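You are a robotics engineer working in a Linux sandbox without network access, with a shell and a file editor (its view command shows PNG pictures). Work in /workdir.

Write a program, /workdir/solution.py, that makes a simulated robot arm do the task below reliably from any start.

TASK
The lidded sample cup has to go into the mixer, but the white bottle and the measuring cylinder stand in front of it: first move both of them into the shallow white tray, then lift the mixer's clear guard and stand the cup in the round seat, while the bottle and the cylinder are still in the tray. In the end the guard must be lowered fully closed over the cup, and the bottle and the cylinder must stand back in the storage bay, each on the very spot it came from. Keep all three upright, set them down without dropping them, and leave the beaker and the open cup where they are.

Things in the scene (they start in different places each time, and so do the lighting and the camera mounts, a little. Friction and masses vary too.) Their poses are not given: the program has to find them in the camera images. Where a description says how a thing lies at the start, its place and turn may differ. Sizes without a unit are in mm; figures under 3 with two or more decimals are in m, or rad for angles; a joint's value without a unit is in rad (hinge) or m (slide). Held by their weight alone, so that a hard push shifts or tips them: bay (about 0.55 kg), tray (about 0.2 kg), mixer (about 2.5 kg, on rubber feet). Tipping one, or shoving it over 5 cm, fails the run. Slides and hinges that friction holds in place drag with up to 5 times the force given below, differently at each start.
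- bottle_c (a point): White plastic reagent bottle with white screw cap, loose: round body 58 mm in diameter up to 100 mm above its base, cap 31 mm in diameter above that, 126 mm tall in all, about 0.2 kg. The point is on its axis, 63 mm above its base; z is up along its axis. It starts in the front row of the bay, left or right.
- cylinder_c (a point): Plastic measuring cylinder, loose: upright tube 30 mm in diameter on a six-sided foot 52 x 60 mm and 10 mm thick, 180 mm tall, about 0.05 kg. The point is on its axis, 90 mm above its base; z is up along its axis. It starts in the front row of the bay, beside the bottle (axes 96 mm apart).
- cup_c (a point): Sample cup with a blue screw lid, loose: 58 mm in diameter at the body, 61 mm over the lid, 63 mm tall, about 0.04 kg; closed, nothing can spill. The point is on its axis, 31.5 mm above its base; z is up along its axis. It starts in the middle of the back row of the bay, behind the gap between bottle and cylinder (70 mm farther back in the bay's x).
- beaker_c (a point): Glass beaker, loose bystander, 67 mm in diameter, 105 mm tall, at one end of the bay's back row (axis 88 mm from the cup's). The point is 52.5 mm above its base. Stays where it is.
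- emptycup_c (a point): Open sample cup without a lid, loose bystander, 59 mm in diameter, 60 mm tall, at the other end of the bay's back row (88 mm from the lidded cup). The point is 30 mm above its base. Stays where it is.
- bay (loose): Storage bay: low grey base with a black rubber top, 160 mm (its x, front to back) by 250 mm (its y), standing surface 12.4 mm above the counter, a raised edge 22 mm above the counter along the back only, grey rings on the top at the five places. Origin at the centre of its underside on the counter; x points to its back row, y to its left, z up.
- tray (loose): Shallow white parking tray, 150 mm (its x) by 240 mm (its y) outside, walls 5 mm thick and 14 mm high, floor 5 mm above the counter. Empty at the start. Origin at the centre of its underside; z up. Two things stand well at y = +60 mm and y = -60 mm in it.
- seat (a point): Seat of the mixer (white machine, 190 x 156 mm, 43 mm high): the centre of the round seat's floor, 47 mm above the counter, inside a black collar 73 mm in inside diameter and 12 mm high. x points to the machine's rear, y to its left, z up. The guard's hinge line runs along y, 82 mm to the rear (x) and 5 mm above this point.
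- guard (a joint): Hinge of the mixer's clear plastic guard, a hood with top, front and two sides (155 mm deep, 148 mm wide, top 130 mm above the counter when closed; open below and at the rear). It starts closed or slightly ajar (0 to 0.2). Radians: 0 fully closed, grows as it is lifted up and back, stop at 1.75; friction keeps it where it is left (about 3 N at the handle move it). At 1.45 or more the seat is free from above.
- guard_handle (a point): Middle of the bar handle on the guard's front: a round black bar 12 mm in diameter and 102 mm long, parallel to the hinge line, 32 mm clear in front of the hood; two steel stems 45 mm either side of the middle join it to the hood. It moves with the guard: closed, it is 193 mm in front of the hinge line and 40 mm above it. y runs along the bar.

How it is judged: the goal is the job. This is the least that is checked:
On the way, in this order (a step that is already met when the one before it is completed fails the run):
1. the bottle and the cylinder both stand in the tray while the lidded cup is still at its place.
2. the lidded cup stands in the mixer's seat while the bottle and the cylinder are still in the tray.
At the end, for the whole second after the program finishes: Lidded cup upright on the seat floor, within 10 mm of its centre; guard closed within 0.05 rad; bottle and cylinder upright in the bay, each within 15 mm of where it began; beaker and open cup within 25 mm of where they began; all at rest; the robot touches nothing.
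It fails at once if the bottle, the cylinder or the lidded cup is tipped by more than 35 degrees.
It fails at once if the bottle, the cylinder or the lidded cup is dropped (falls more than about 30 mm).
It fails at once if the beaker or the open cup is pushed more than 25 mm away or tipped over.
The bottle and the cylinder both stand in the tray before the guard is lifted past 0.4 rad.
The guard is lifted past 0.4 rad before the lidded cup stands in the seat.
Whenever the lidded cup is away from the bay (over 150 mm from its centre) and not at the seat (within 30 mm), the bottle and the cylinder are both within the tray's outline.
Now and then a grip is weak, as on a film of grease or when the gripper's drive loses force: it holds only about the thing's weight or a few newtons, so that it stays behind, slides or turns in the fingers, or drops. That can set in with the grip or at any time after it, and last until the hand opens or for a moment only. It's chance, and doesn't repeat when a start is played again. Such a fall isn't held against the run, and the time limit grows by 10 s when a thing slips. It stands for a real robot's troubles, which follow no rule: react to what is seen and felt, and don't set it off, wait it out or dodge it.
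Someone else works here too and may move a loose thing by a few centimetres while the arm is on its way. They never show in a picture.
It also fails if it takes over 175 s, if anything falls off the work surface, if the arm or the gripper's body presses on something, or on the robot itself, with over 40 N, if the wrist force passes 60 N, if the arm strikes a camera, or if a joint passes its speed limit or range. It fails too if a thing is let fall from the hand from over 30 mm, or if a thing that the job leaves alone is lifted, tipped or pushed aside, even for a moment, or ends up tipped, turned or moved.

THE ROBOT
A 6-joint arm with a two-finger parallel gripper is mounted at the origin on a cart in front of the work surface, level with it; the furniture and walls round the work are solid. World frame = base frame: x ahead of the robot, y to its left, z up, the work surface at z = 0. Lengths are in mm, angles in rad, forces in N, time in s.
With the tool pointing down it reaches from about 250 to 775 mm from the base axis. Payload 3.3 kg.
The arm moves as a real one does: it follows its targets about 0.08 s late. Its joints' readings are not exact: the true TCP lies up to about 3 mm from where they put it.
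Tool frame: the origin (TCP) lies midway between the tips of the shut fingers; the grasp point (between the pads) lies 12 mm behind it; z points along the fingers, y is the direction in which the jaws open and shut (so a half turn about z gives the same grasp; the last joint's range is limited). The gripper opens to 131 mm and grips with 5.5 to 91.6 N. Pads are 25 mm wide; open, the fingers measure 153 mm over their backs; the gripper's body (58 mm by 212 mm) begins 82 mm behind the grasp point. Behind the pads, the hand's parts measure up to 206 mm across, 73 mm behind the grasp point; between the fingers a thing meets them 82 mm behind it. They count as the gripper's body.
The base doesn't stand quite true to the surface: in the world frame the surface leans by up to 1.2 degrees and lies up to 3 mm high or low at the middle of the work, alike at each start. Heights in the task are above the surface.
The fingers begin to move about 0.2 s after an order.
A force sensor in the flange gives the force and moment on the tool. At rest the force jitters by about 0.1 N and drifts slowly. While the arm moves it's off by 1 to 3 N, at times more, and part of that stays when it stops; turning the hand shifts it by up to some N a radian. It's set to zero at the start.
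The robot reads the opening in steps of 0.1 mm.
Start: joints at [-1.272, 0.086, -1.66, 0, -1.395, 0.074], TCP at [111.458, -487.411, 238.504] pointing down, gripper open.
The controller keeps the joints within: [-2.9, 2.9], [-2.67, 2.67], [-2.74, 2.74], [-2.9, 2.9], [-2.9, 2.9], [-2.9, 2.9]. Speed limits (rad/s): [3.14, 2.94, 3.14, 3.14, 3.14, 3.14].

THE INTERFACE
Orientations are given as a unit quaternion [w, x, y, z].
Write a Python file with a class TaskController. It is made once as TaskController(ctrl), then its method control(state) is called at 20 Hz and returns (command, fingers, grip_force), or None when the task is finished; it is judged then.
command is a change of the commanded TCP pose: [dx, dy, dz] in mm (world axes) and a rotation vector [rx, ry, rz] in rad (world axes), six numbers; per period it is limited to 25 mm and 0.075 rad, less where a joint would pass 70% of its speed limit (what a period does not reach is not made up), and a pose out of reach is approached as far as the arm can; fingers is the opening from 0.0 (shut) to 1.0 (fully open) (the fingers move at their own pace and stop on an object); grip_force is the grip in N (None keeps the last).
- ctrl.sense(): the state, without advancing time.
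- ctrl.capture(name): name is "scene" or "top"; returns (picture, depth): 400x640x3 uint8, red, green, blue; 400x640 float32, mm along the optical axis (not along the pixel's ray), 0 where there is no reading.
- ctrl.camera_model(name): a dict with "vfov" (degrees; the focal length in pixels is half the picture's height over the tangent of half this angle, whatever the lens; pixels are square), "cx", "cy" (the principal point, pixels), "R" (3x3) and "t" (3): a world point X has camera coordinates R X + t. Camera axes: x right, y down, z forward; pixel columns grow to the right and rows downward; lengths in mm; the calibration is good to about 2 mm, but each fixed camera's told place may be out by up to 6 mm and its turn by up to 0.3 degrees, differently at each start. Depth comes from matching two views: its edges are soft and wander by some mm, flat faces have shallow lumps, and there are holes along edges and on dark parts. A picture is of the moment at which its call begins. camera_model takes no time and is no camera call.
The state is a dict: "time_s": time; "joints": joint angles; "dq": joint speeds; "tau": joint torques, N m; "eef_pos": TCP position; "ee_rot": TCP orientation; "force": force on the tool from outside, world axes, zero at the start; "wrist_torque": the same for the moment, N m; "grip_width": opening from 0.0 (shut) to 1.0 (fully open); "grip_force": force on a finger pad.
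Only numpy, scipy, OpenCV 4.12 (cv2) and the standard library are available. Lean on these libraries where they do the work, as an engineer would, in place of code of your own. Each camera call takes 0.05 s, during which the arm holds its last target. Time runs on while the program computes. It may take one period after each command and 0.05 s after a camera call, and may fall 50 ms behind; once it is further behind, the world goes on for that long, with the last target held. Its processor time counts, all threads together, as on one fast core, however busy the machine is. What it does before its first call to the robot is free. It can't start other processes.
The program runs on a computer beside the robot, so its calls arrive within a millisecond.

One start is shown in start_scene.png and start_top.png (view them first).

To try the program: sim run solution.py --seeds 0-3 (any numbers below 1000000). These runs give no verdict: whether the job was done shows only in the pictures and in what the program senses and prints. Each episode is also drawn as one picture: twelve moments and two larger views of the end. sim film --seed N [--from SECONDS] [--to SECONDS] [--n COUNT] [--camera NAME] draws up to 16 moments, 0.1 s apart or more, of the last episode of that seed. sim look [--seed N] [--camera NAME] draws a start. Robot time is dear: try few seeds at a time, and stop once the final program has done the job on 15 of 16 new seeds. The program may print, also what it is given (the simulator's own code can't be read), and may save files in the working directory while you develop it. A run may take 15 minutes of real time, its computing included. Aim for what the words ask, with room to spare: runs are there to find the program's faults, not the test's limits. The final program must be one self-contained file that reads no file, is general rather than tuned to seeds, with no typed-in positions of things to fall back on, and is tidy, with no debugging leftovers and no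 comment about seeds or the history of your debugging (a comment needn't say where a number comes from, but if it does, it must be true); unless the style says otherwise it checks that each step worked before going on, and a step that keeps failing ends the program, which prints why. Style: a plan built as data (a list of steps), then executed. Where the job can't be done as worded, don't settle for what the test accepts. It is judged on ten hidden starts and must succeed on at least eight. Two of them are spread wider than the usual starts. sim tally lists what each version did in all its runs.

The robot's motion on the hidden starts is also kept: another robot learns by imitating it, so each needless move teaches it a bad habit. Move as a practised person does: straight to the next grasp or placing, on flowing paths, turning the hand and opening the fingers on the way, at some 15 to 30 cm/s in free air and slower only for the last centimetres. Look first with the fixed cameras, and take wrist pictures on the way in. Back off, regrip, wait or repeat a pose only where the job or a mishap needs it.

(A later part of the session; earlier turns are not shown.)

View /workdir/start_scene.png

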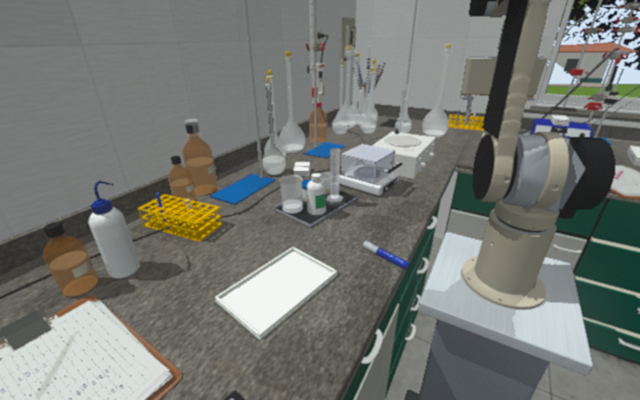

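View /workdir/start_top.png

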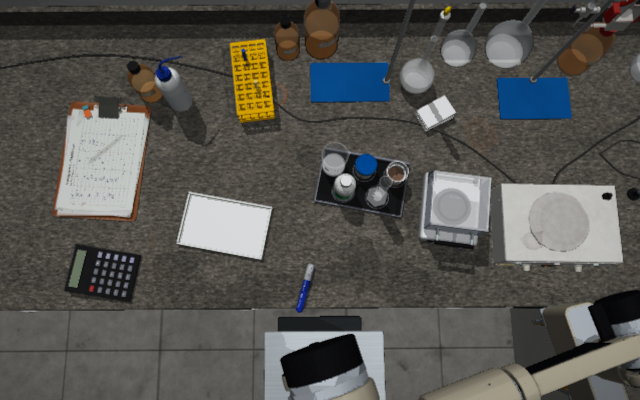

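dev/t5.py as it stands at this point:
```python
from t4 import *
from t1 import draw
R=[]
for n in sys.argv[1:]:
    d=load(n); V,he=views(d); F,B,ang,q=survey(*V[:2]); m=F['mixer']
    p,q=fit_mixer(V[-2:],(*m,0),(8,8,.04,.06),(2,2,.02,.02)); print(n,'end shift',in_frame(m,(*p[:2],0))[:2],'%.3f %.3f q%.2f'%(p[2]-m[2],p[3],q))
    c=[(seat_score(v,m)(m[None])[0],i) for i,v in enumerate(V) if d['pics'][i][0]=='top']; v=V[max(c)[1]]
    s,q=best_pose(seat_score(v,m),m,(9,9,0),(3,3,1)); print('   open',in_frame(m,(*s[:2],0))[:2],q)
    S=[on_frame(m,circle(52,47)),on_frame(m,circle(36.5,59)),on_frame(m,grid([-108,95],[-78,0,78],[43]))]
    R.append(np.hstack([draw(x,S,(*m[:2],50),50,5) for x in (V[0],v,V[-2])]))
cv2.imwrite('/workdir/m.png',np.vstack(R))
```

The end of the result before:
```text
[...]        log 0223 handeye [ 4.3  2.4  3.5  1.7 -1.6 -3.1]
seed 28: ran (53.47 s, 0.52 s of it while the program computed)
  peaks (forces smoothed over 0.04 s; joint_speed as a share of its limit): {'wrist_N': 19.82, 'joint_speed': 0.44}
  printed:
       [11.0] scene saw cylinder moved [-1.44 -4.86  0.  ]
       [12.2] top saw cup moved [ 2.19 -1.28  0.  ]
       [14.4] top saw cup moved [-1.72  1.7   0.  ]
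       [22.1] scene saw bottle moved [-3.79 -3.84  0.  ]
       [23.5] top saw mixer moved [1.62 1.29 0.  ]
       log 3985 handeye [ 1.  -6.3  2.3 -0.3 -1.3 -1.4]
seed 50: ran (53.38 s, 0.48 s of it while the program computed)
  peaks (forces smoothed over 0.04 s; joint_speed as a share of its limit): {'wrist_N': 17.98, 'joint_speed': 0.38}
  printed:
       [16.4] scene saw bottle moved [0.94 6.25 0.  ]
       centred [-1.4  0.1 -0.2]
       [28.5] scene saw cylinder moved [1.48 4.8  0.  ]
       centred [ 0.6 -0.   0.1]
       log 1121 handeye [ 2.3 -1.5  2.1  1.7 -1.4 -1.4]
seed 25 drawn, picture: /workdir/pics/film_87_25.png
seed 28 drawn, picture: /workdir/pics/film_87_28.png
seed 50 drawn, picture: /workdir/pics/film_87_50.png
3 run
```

```bash
cd /workdir/dev; OMP_NUM_THREADS=1 python3 ev.py 0223 3985 1121
```

View /workdir/pics/film_87_25.png

```text
0223 bot  1.1(0.95) cyl  4.3(0.72) mixer  0.8 guard -0.002 cup-seat [-2.1  0.2](0.10) bay 0.4 j6 2.44 dips [] cpu 0.073
3985 bot  4.2(0.98) cyl  4.5(0.93) mixer  3.1 guard -0.006 cup-seat [2.  0.3](0.10) bay 0.0 j6 2.11 dips [] cpu 0.066
1121 bot  3.4(0.89) cyl  5.4(0.81) mixer  1.1 guard -0.003 cup-seat [0.1 0.6](0.11) bay 0.2 j6 2.50 dips [] cpu 0.078
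```

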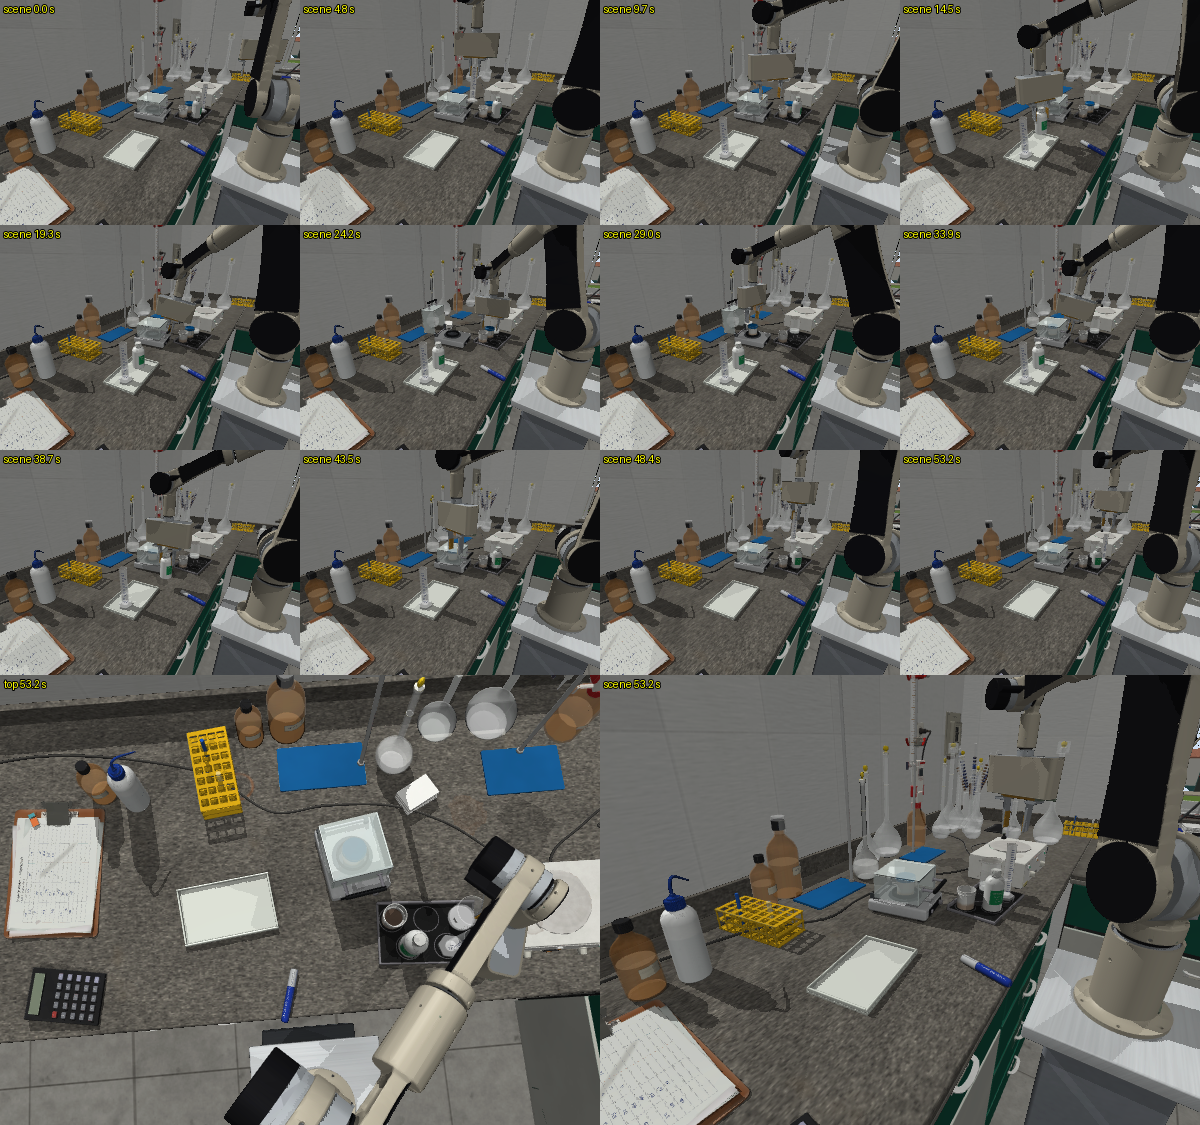

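```bash
cd /workdir; md5sum solution.py; sim run solution.py --seeds 100-103 2>&1 | tail -30; sim tally | tail -3
```

```text
6dba8322fecbbb88d59337268180b51f  solution.py
seed 100: ran (53.32 s, 0.12 s of it while the program computed)
  peaks (forces smoothed over 0.04 s; joint_speed as a share of its limit): {'wrist_N': 17.46, 'joint_speed': 0.55}
seed 101: ran (54.68 s, 0.12 s of it while the program computed)
  peaks (forces smoothed over 0.04 s; joint_speed as a share of its limit): {'wrist_N': 18.86, 'joint_speed': 0.44}
seed 102: ran (57.04 s, 0.09 s of it while the program computed)
  peaks (forces smoothed over 0.04 s; joint_speed as a share of its limit): {'wrist_N': 17.81, 'joint_speed': 0.54}; upsets: ['tray was moved 26 mm at 8.7 s']
seed 103: ran (52.8 s, 0.1 s of it while the program computed)
  peaks (forces smoothed over 0.04 s; joint_speed as a share of its limit): {'wrist_N': 18.46, 'joint_speed': 0.52}; upsets: ['tray was moved 18 mm at 4.7 s']
seed 100 drawn, picture: /workdir/pics/film_91_100.png
seed 101 drawn, picture: /workdir/pics/film_91_101.png
seed 102 drawn, picture: /workdir/pics/film_91_102.png
seed 103 drawn, picture: /workdir/pics/film_91_103.png
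4 run
version 15, dev/fb.py: 1 runs, on seeds 13; peak wrist force 35 N, highest fall 0 mm, largest shift of a thing to be left alone 4 mm
version 16, dev/logged.py: 3 runs, on seeds 25,28,50; peak wrist force 20 N, highest fall 0 mm, largest shift of a thing to be left alone 6 mm
version 17, solution.py as it stands: 4 runs, on seeds 100-103; peak wrist force 19 N, highest fall 0 mm, largest shift of a thing to be left alone 6 mm
```

View /workdir/pics/film_91_102.png

```bash
cd /workdir; cat > dev/ends.py <<'E'
import cv2,sys,numpy as np
R=[cv2.imread(f)[675:] for f in sys.argv[1:]]
for r,f in zip(R,sys.argv[1:]): cv2.putText(r,f.split('_')[-1][:-4],(80,20),0,.7,(0,255,255),2)
cv2.imwrite('/workdir/m.png',np.vstack(R))
E
python3 dev/ends.py pics/film_91_100.png pics/film_91_101.png pics/film_91_103.png
```

View /workdir/m.png

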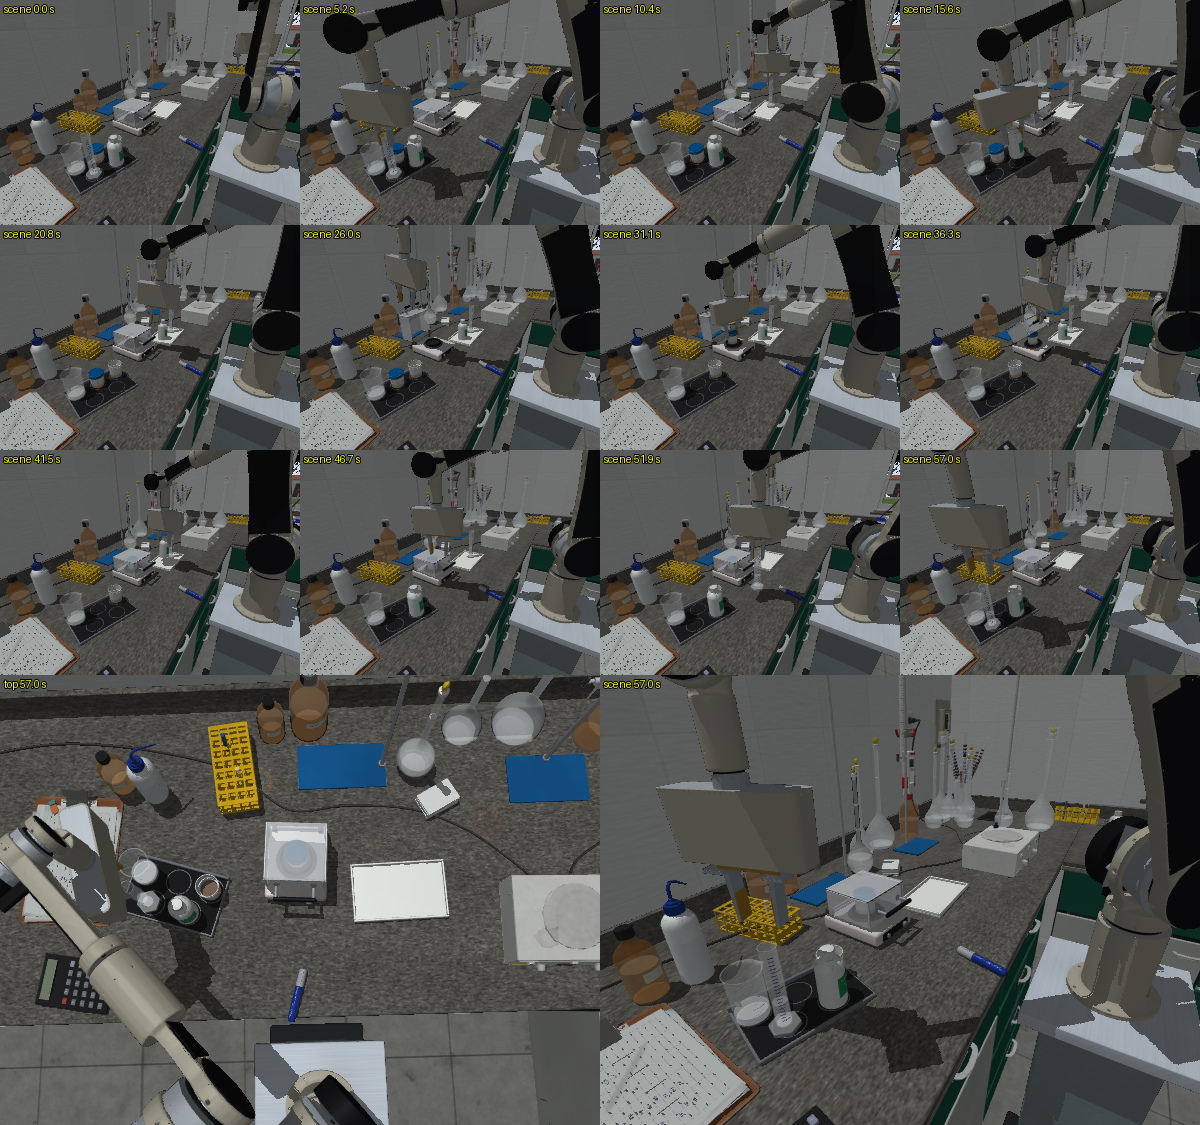

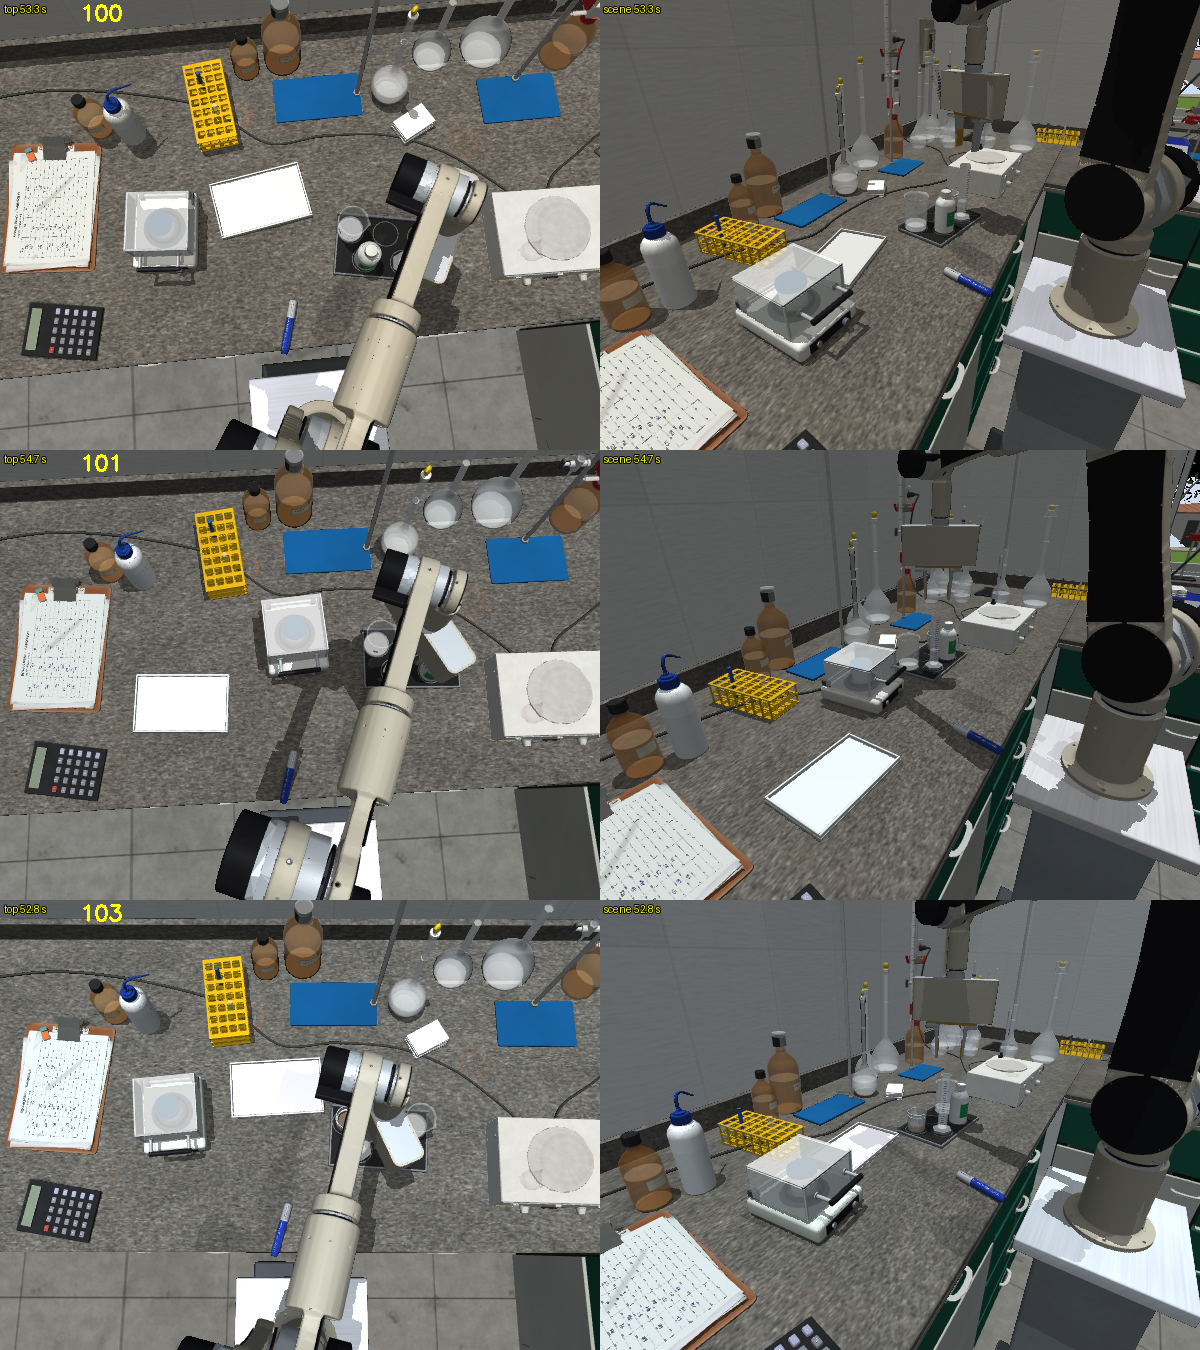

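```bash
cd /workdir; sim run solution.py --seeds 104-109 2>&1 | tail -40; sim tally | tail -1
```

```text
seed 104: ran (50.28 s, 0.13 s of it while the program computed)
  peaks (forces smoothed over 0.04 s; joint_speed as a share of its limit): {'wrist_N': 17.02, 'joint_speed': 0.49}
seed 105: ran (54.42 s, 0.12 s of it while the program computed)
  peaks (forces smoothed over 0.04 s; joint_speed as a share of its limit): {'wrist_N': 16.69, 'joint_speed': 0.38}; upsets: ['tray was moved 29 mm at 6.9 s']
seed 106: ran (53.47 s, 0.12 s of it while the program computed)
  peaks (forces smoothed over 0.04 s; joint_speed as a share of its limit): {'wrist_N': 17.05, 'joint_speed': 0.48}
seed 107: ran (55.02 s, 0.12 s of it while the program computed)
  peaks (forces smoothed over 0.04 s; joint_speed as a share of its limit): {'wrist_N': 17.67, 'joint_speed': 0.46}
seed 108: ran (54.81 s, 0.11 s of it while the program computed)
  peaks (forces smoothed over 0.04 s; joint_speed as a share of its limit): {'wrist_N': 18.41, 'joint_speed': 0.48}; upsets: ['tray was moved 27 mm at 6.1 s']
seed 109: ran (53.55 s, 0.15 s of it while the program computed)
  peaks (forces smoothed over 0.04 s; joint_speed as a share of its limit): {'wrist_N': 16.22, 'joint_speed': 0.51}
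seed 104 drawn, picture: /workdir/pics/film_97_104.png
seed 105 drawn, picture: /workdir/pics/film_97_105.png
seed 106 drawn, picture: /workdir/pics/film_97_106.png
seed 107 drawn, picture: /workdir/pics/film_97_107.png
seed 108 drawn, picture: /workdir/pics/film_97_108.png
seed 109 drawn, picture: /workdir/pics/film_97_109.png
6 run
version 17, solution.py as it stands: 10 runs, on seeds 100-109; peak wrist force 19 N, highest fall 0 mm, largest shift of a thing to be left alone 6 mm
```

```bash
cd /workdir; python3 dev/ends.py pics/film_97_10[456].png; cp m.png m1.png; python3 dev/ends.py pics/film_97_10[789].png
```

View /workdir/m1.png

View /workdir/m.png

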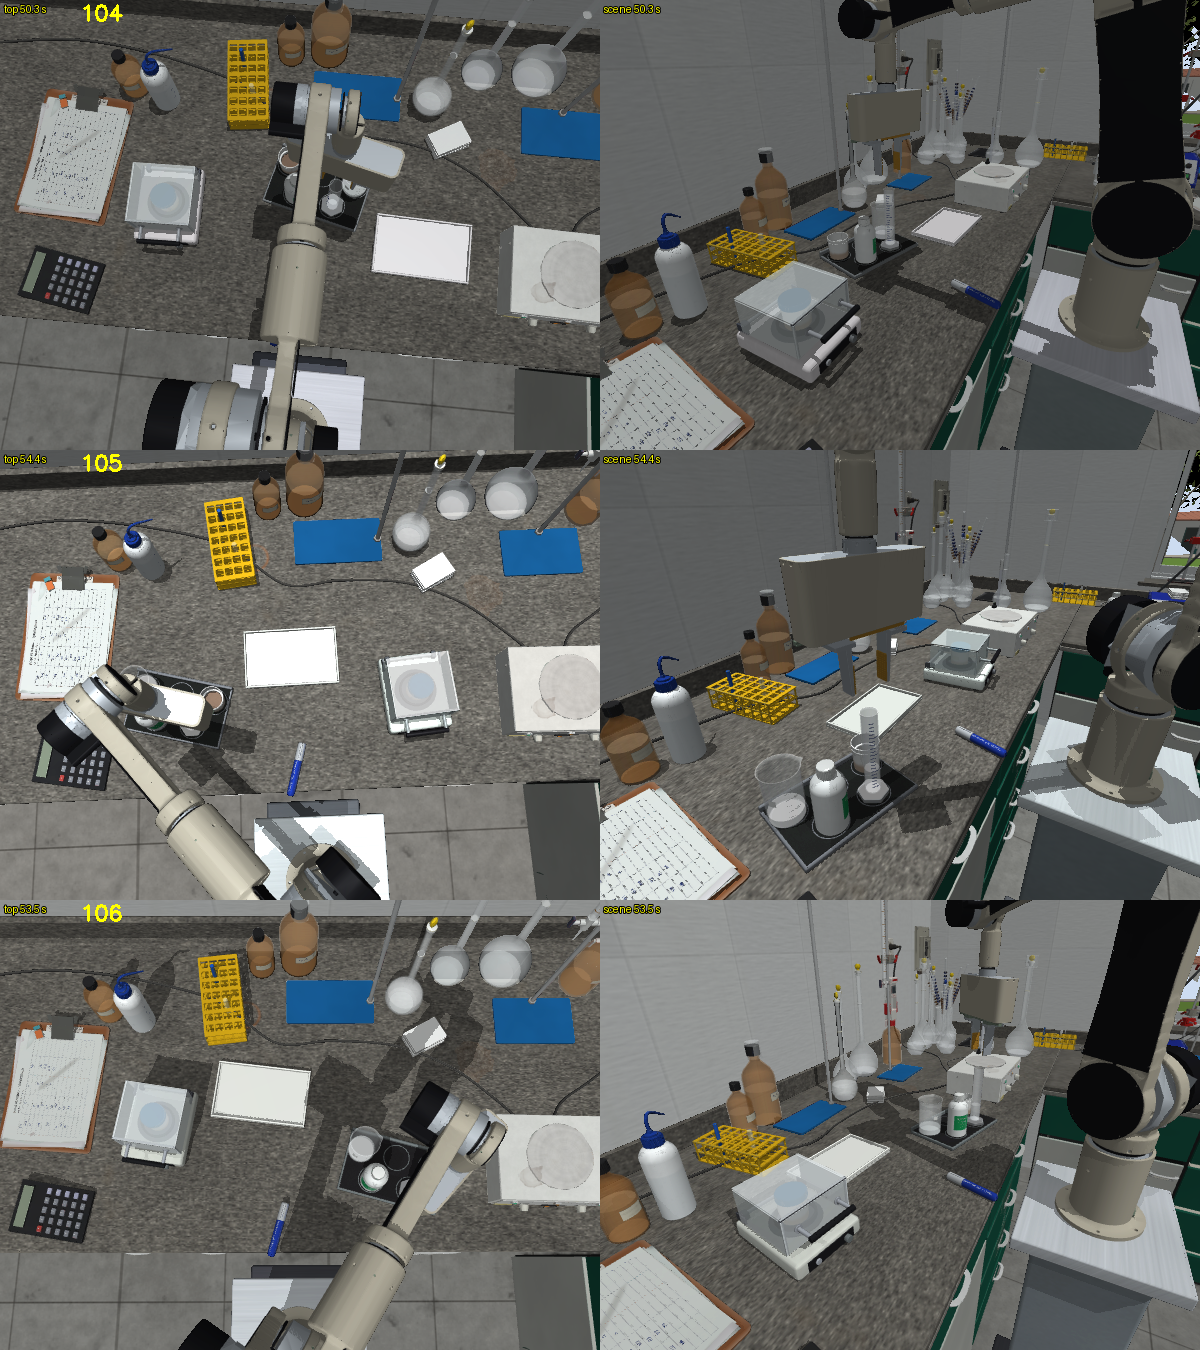

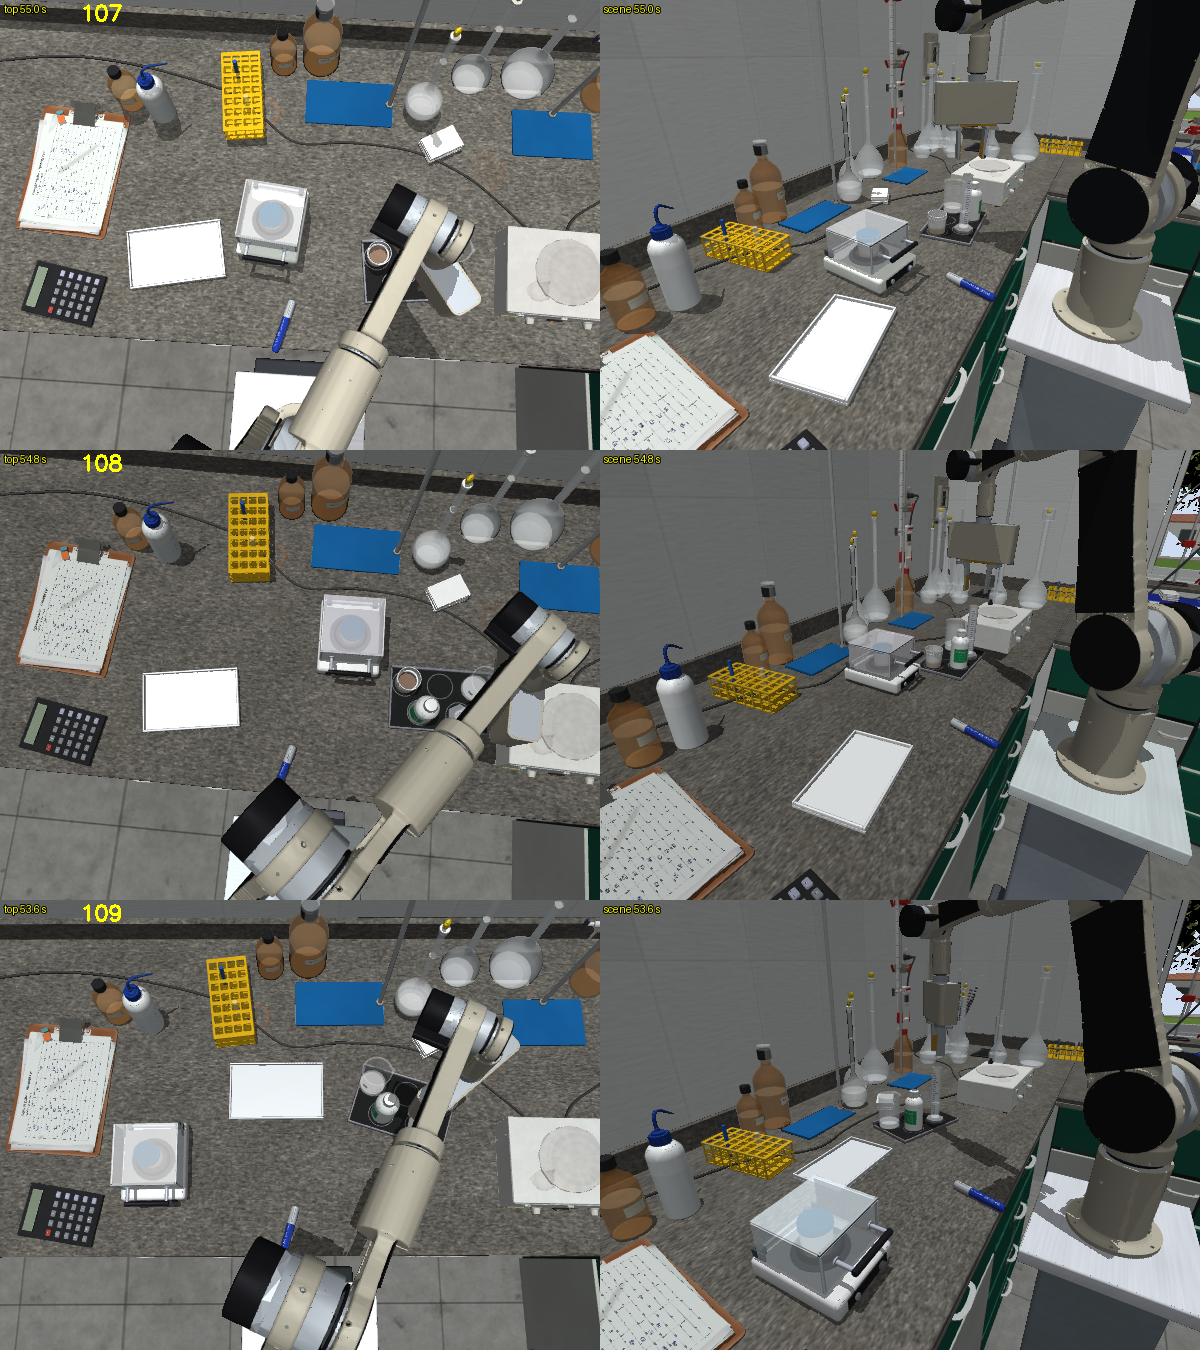

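```bash
cd /workdir; sim run solution.py --seeds 110-115 2>&1 | tail -40; sim tally | tail -1; python3 dev/ends.py pics/film_*_11[012].png; cp m.png m1.png; python3 dev/ends.py pics/film_*_11[345].png
```

View /workdir/m1.png

View /workdir/m.png

```text
seed 110: ran (50.32 s, 0.12 s of it while the program computed)
  peaks (forces smoothed over 0.04 s; joint_speed as a share of its limit): {'wrist_N': 18.1, 'joint_speed': 0.38}
seed 111: ran (53.25 s, 0.1 s of it while the program computed)
  peaks (forces smoothed over 0.04 s; joint_speed as a share of its limit): {'wrist_N': 17.93, 'joint_speed': 0.52}
seed 112: ran (53.83 s, 0.13 s of it while the program computed)
  peaks (forces smoothed over 0.04 s; joint_speed as a share of its limit): {'wrist_N': 17.69, 'joint_speed': 0.44}
  printed:
    withdraw: the bottle is not on its spot in the bay
seed 113: ran (50.84 s, 0.09 s of it while the program computed)
  peaks (forces smoothed over 0.04 s; joint_speed as a share of its limit): {'wrist_N': 16.97, 'joint_speed': 0.5}
seed 114: ran (57.92 s, 0.12 s of it while the program computed)
  peaks (forces smoothed over 0.04 s; joint_speed as a share of its limit): {'wrist_N': 18.62, 'joint_speed': 0.47}
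seed 115: ran (54.3 s, 0.1 s of it while the program computed)
  peaks (forces smoothed over 0.04 s; joint_speed as a share of its limit): {'wrist_N': 17.88, 'joint_speed': 0.39}
seed 110 drawn, picture: /workdir/pics/film_103_110.png
seed 111 drawn, picture: /workdir/pics/film_103_111.png
seed 112 drawn, picture: /workdir/pics/film_103_112.png
seed 113 drawn, picture: /workdir/pics/film_103_113.png
seed 114 drawn, picture: /workdir/pics/film_103_114.png
seed 115 drawn, picture: /workdir/pics/film_103_115.png
6 run
version 17, solution.py as it stands: 16 runs, on seeds 100-115; peak wrist force 19 N, highest fall 0 mm, largest shift of a thing to be left alone 7 mm
```

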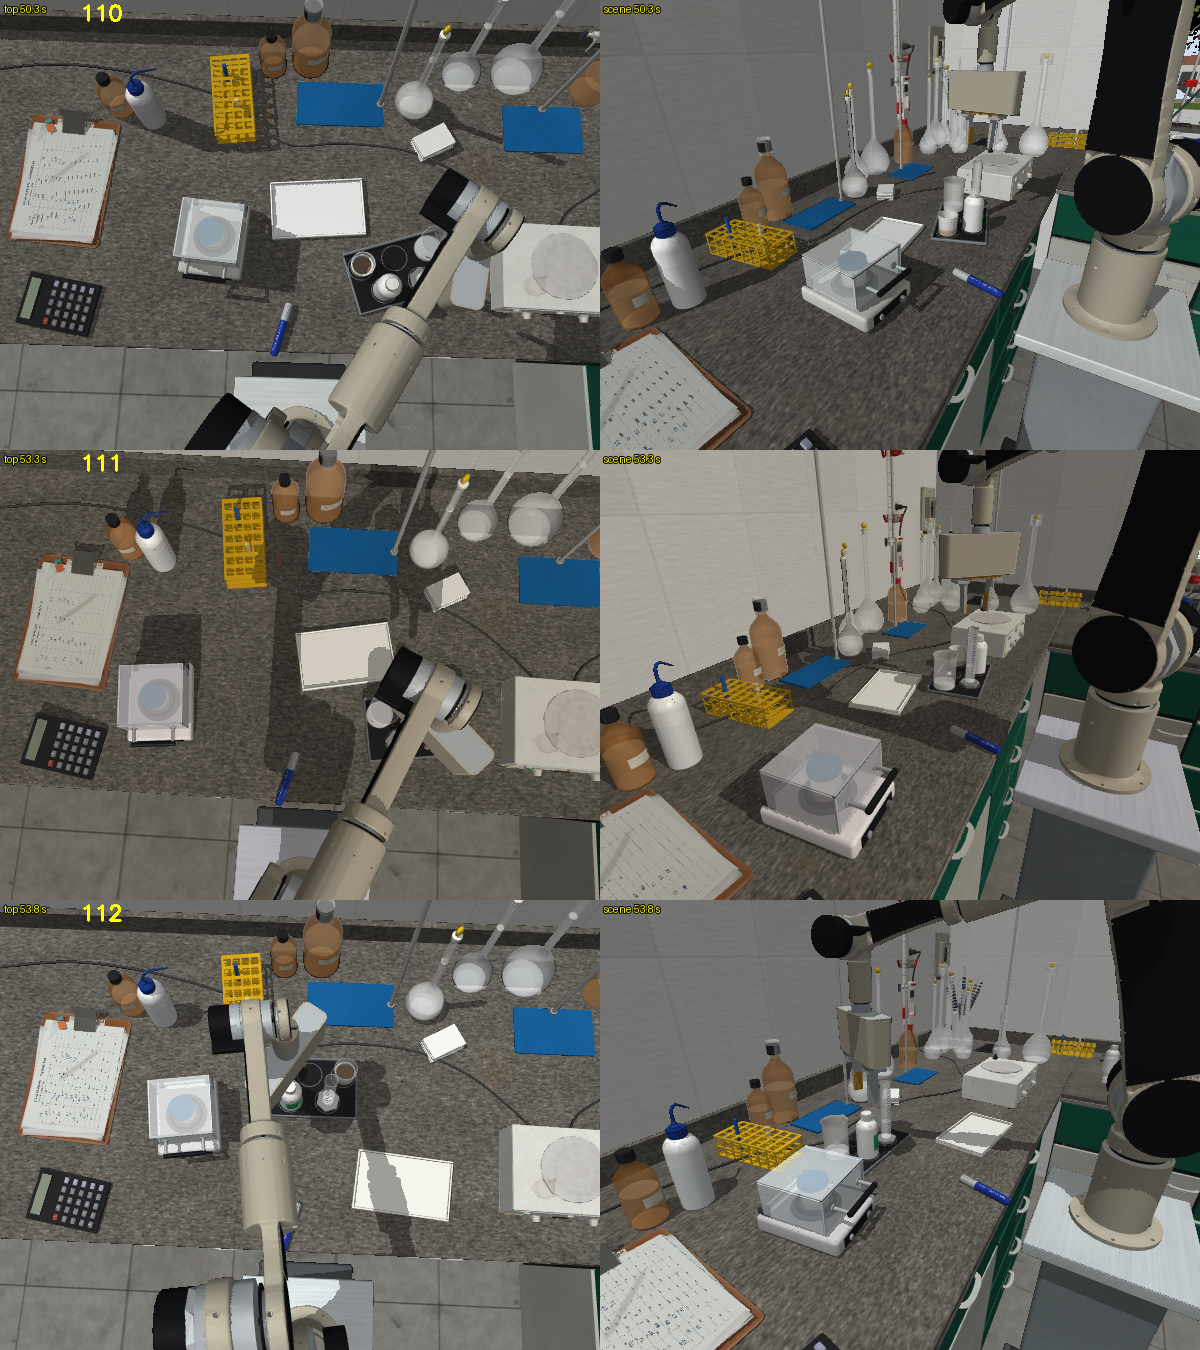

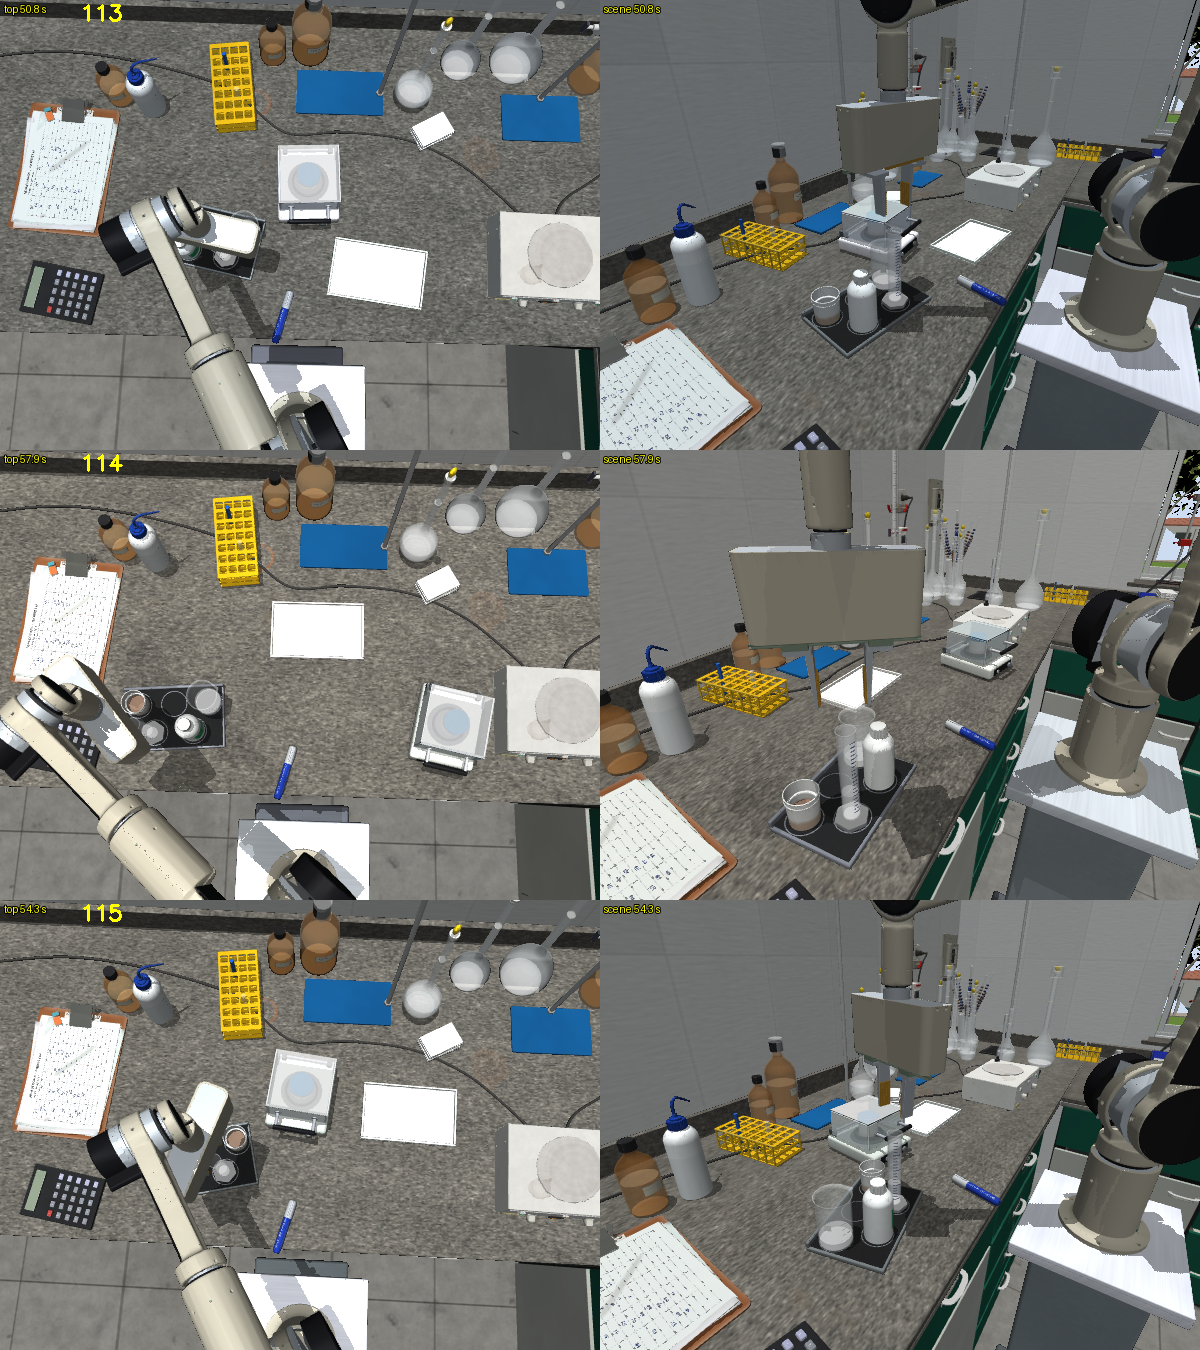

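```bash
cd /workdir; sim film --seed 112 --from 39 --to 53.8 --n 16 --camera top
```

```text
picture: /workdir/pics/part_6_112.png
```

View /workdir/pics/part_6_112.png

```bash
cd /workdir; sim film --seed 112 --from 44 --to 53.8 --n 12 --camera scene; md5sum solution.py; grep -nE "^(import|from)|open\(|seed|print" solution.py
```

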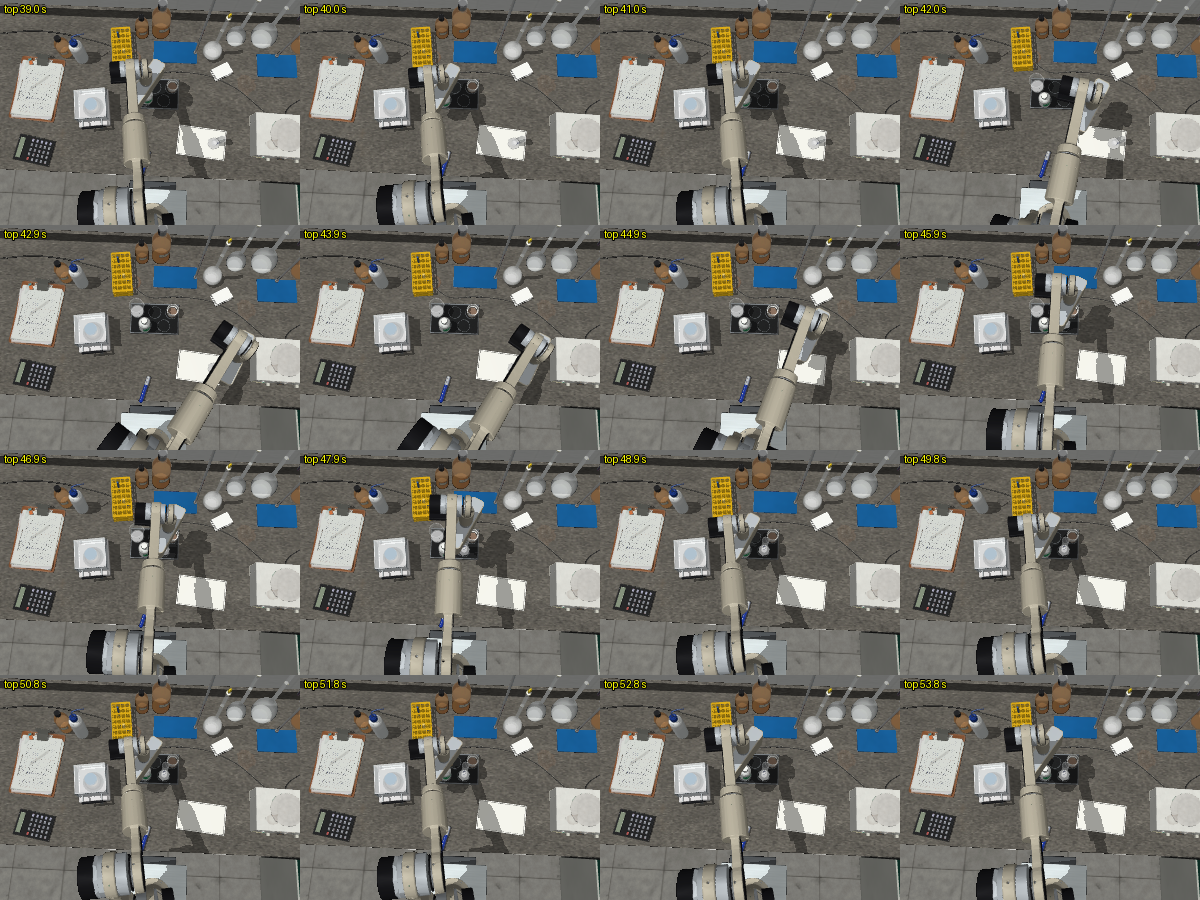

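```text
picture: /workdir/pics/part_7_112.png
6dba8322fecbbb88d59337268180b51f  solution.py
7:from collections import deque
8:from dataclasses import dataclass
10:import cv2
11:import numpy as np
12:from scipy.ndimage import gaussian_filter1d
13:from scipy.optimize import least_squares
14:from scipy.spatial.transform import Rotation
895:            print("Stopped:", reason)
917:                    print(f"{label}: the {need[0]} is not on its spot in the {need[1]}")
923:                print(f"{label}: {reason}")
```

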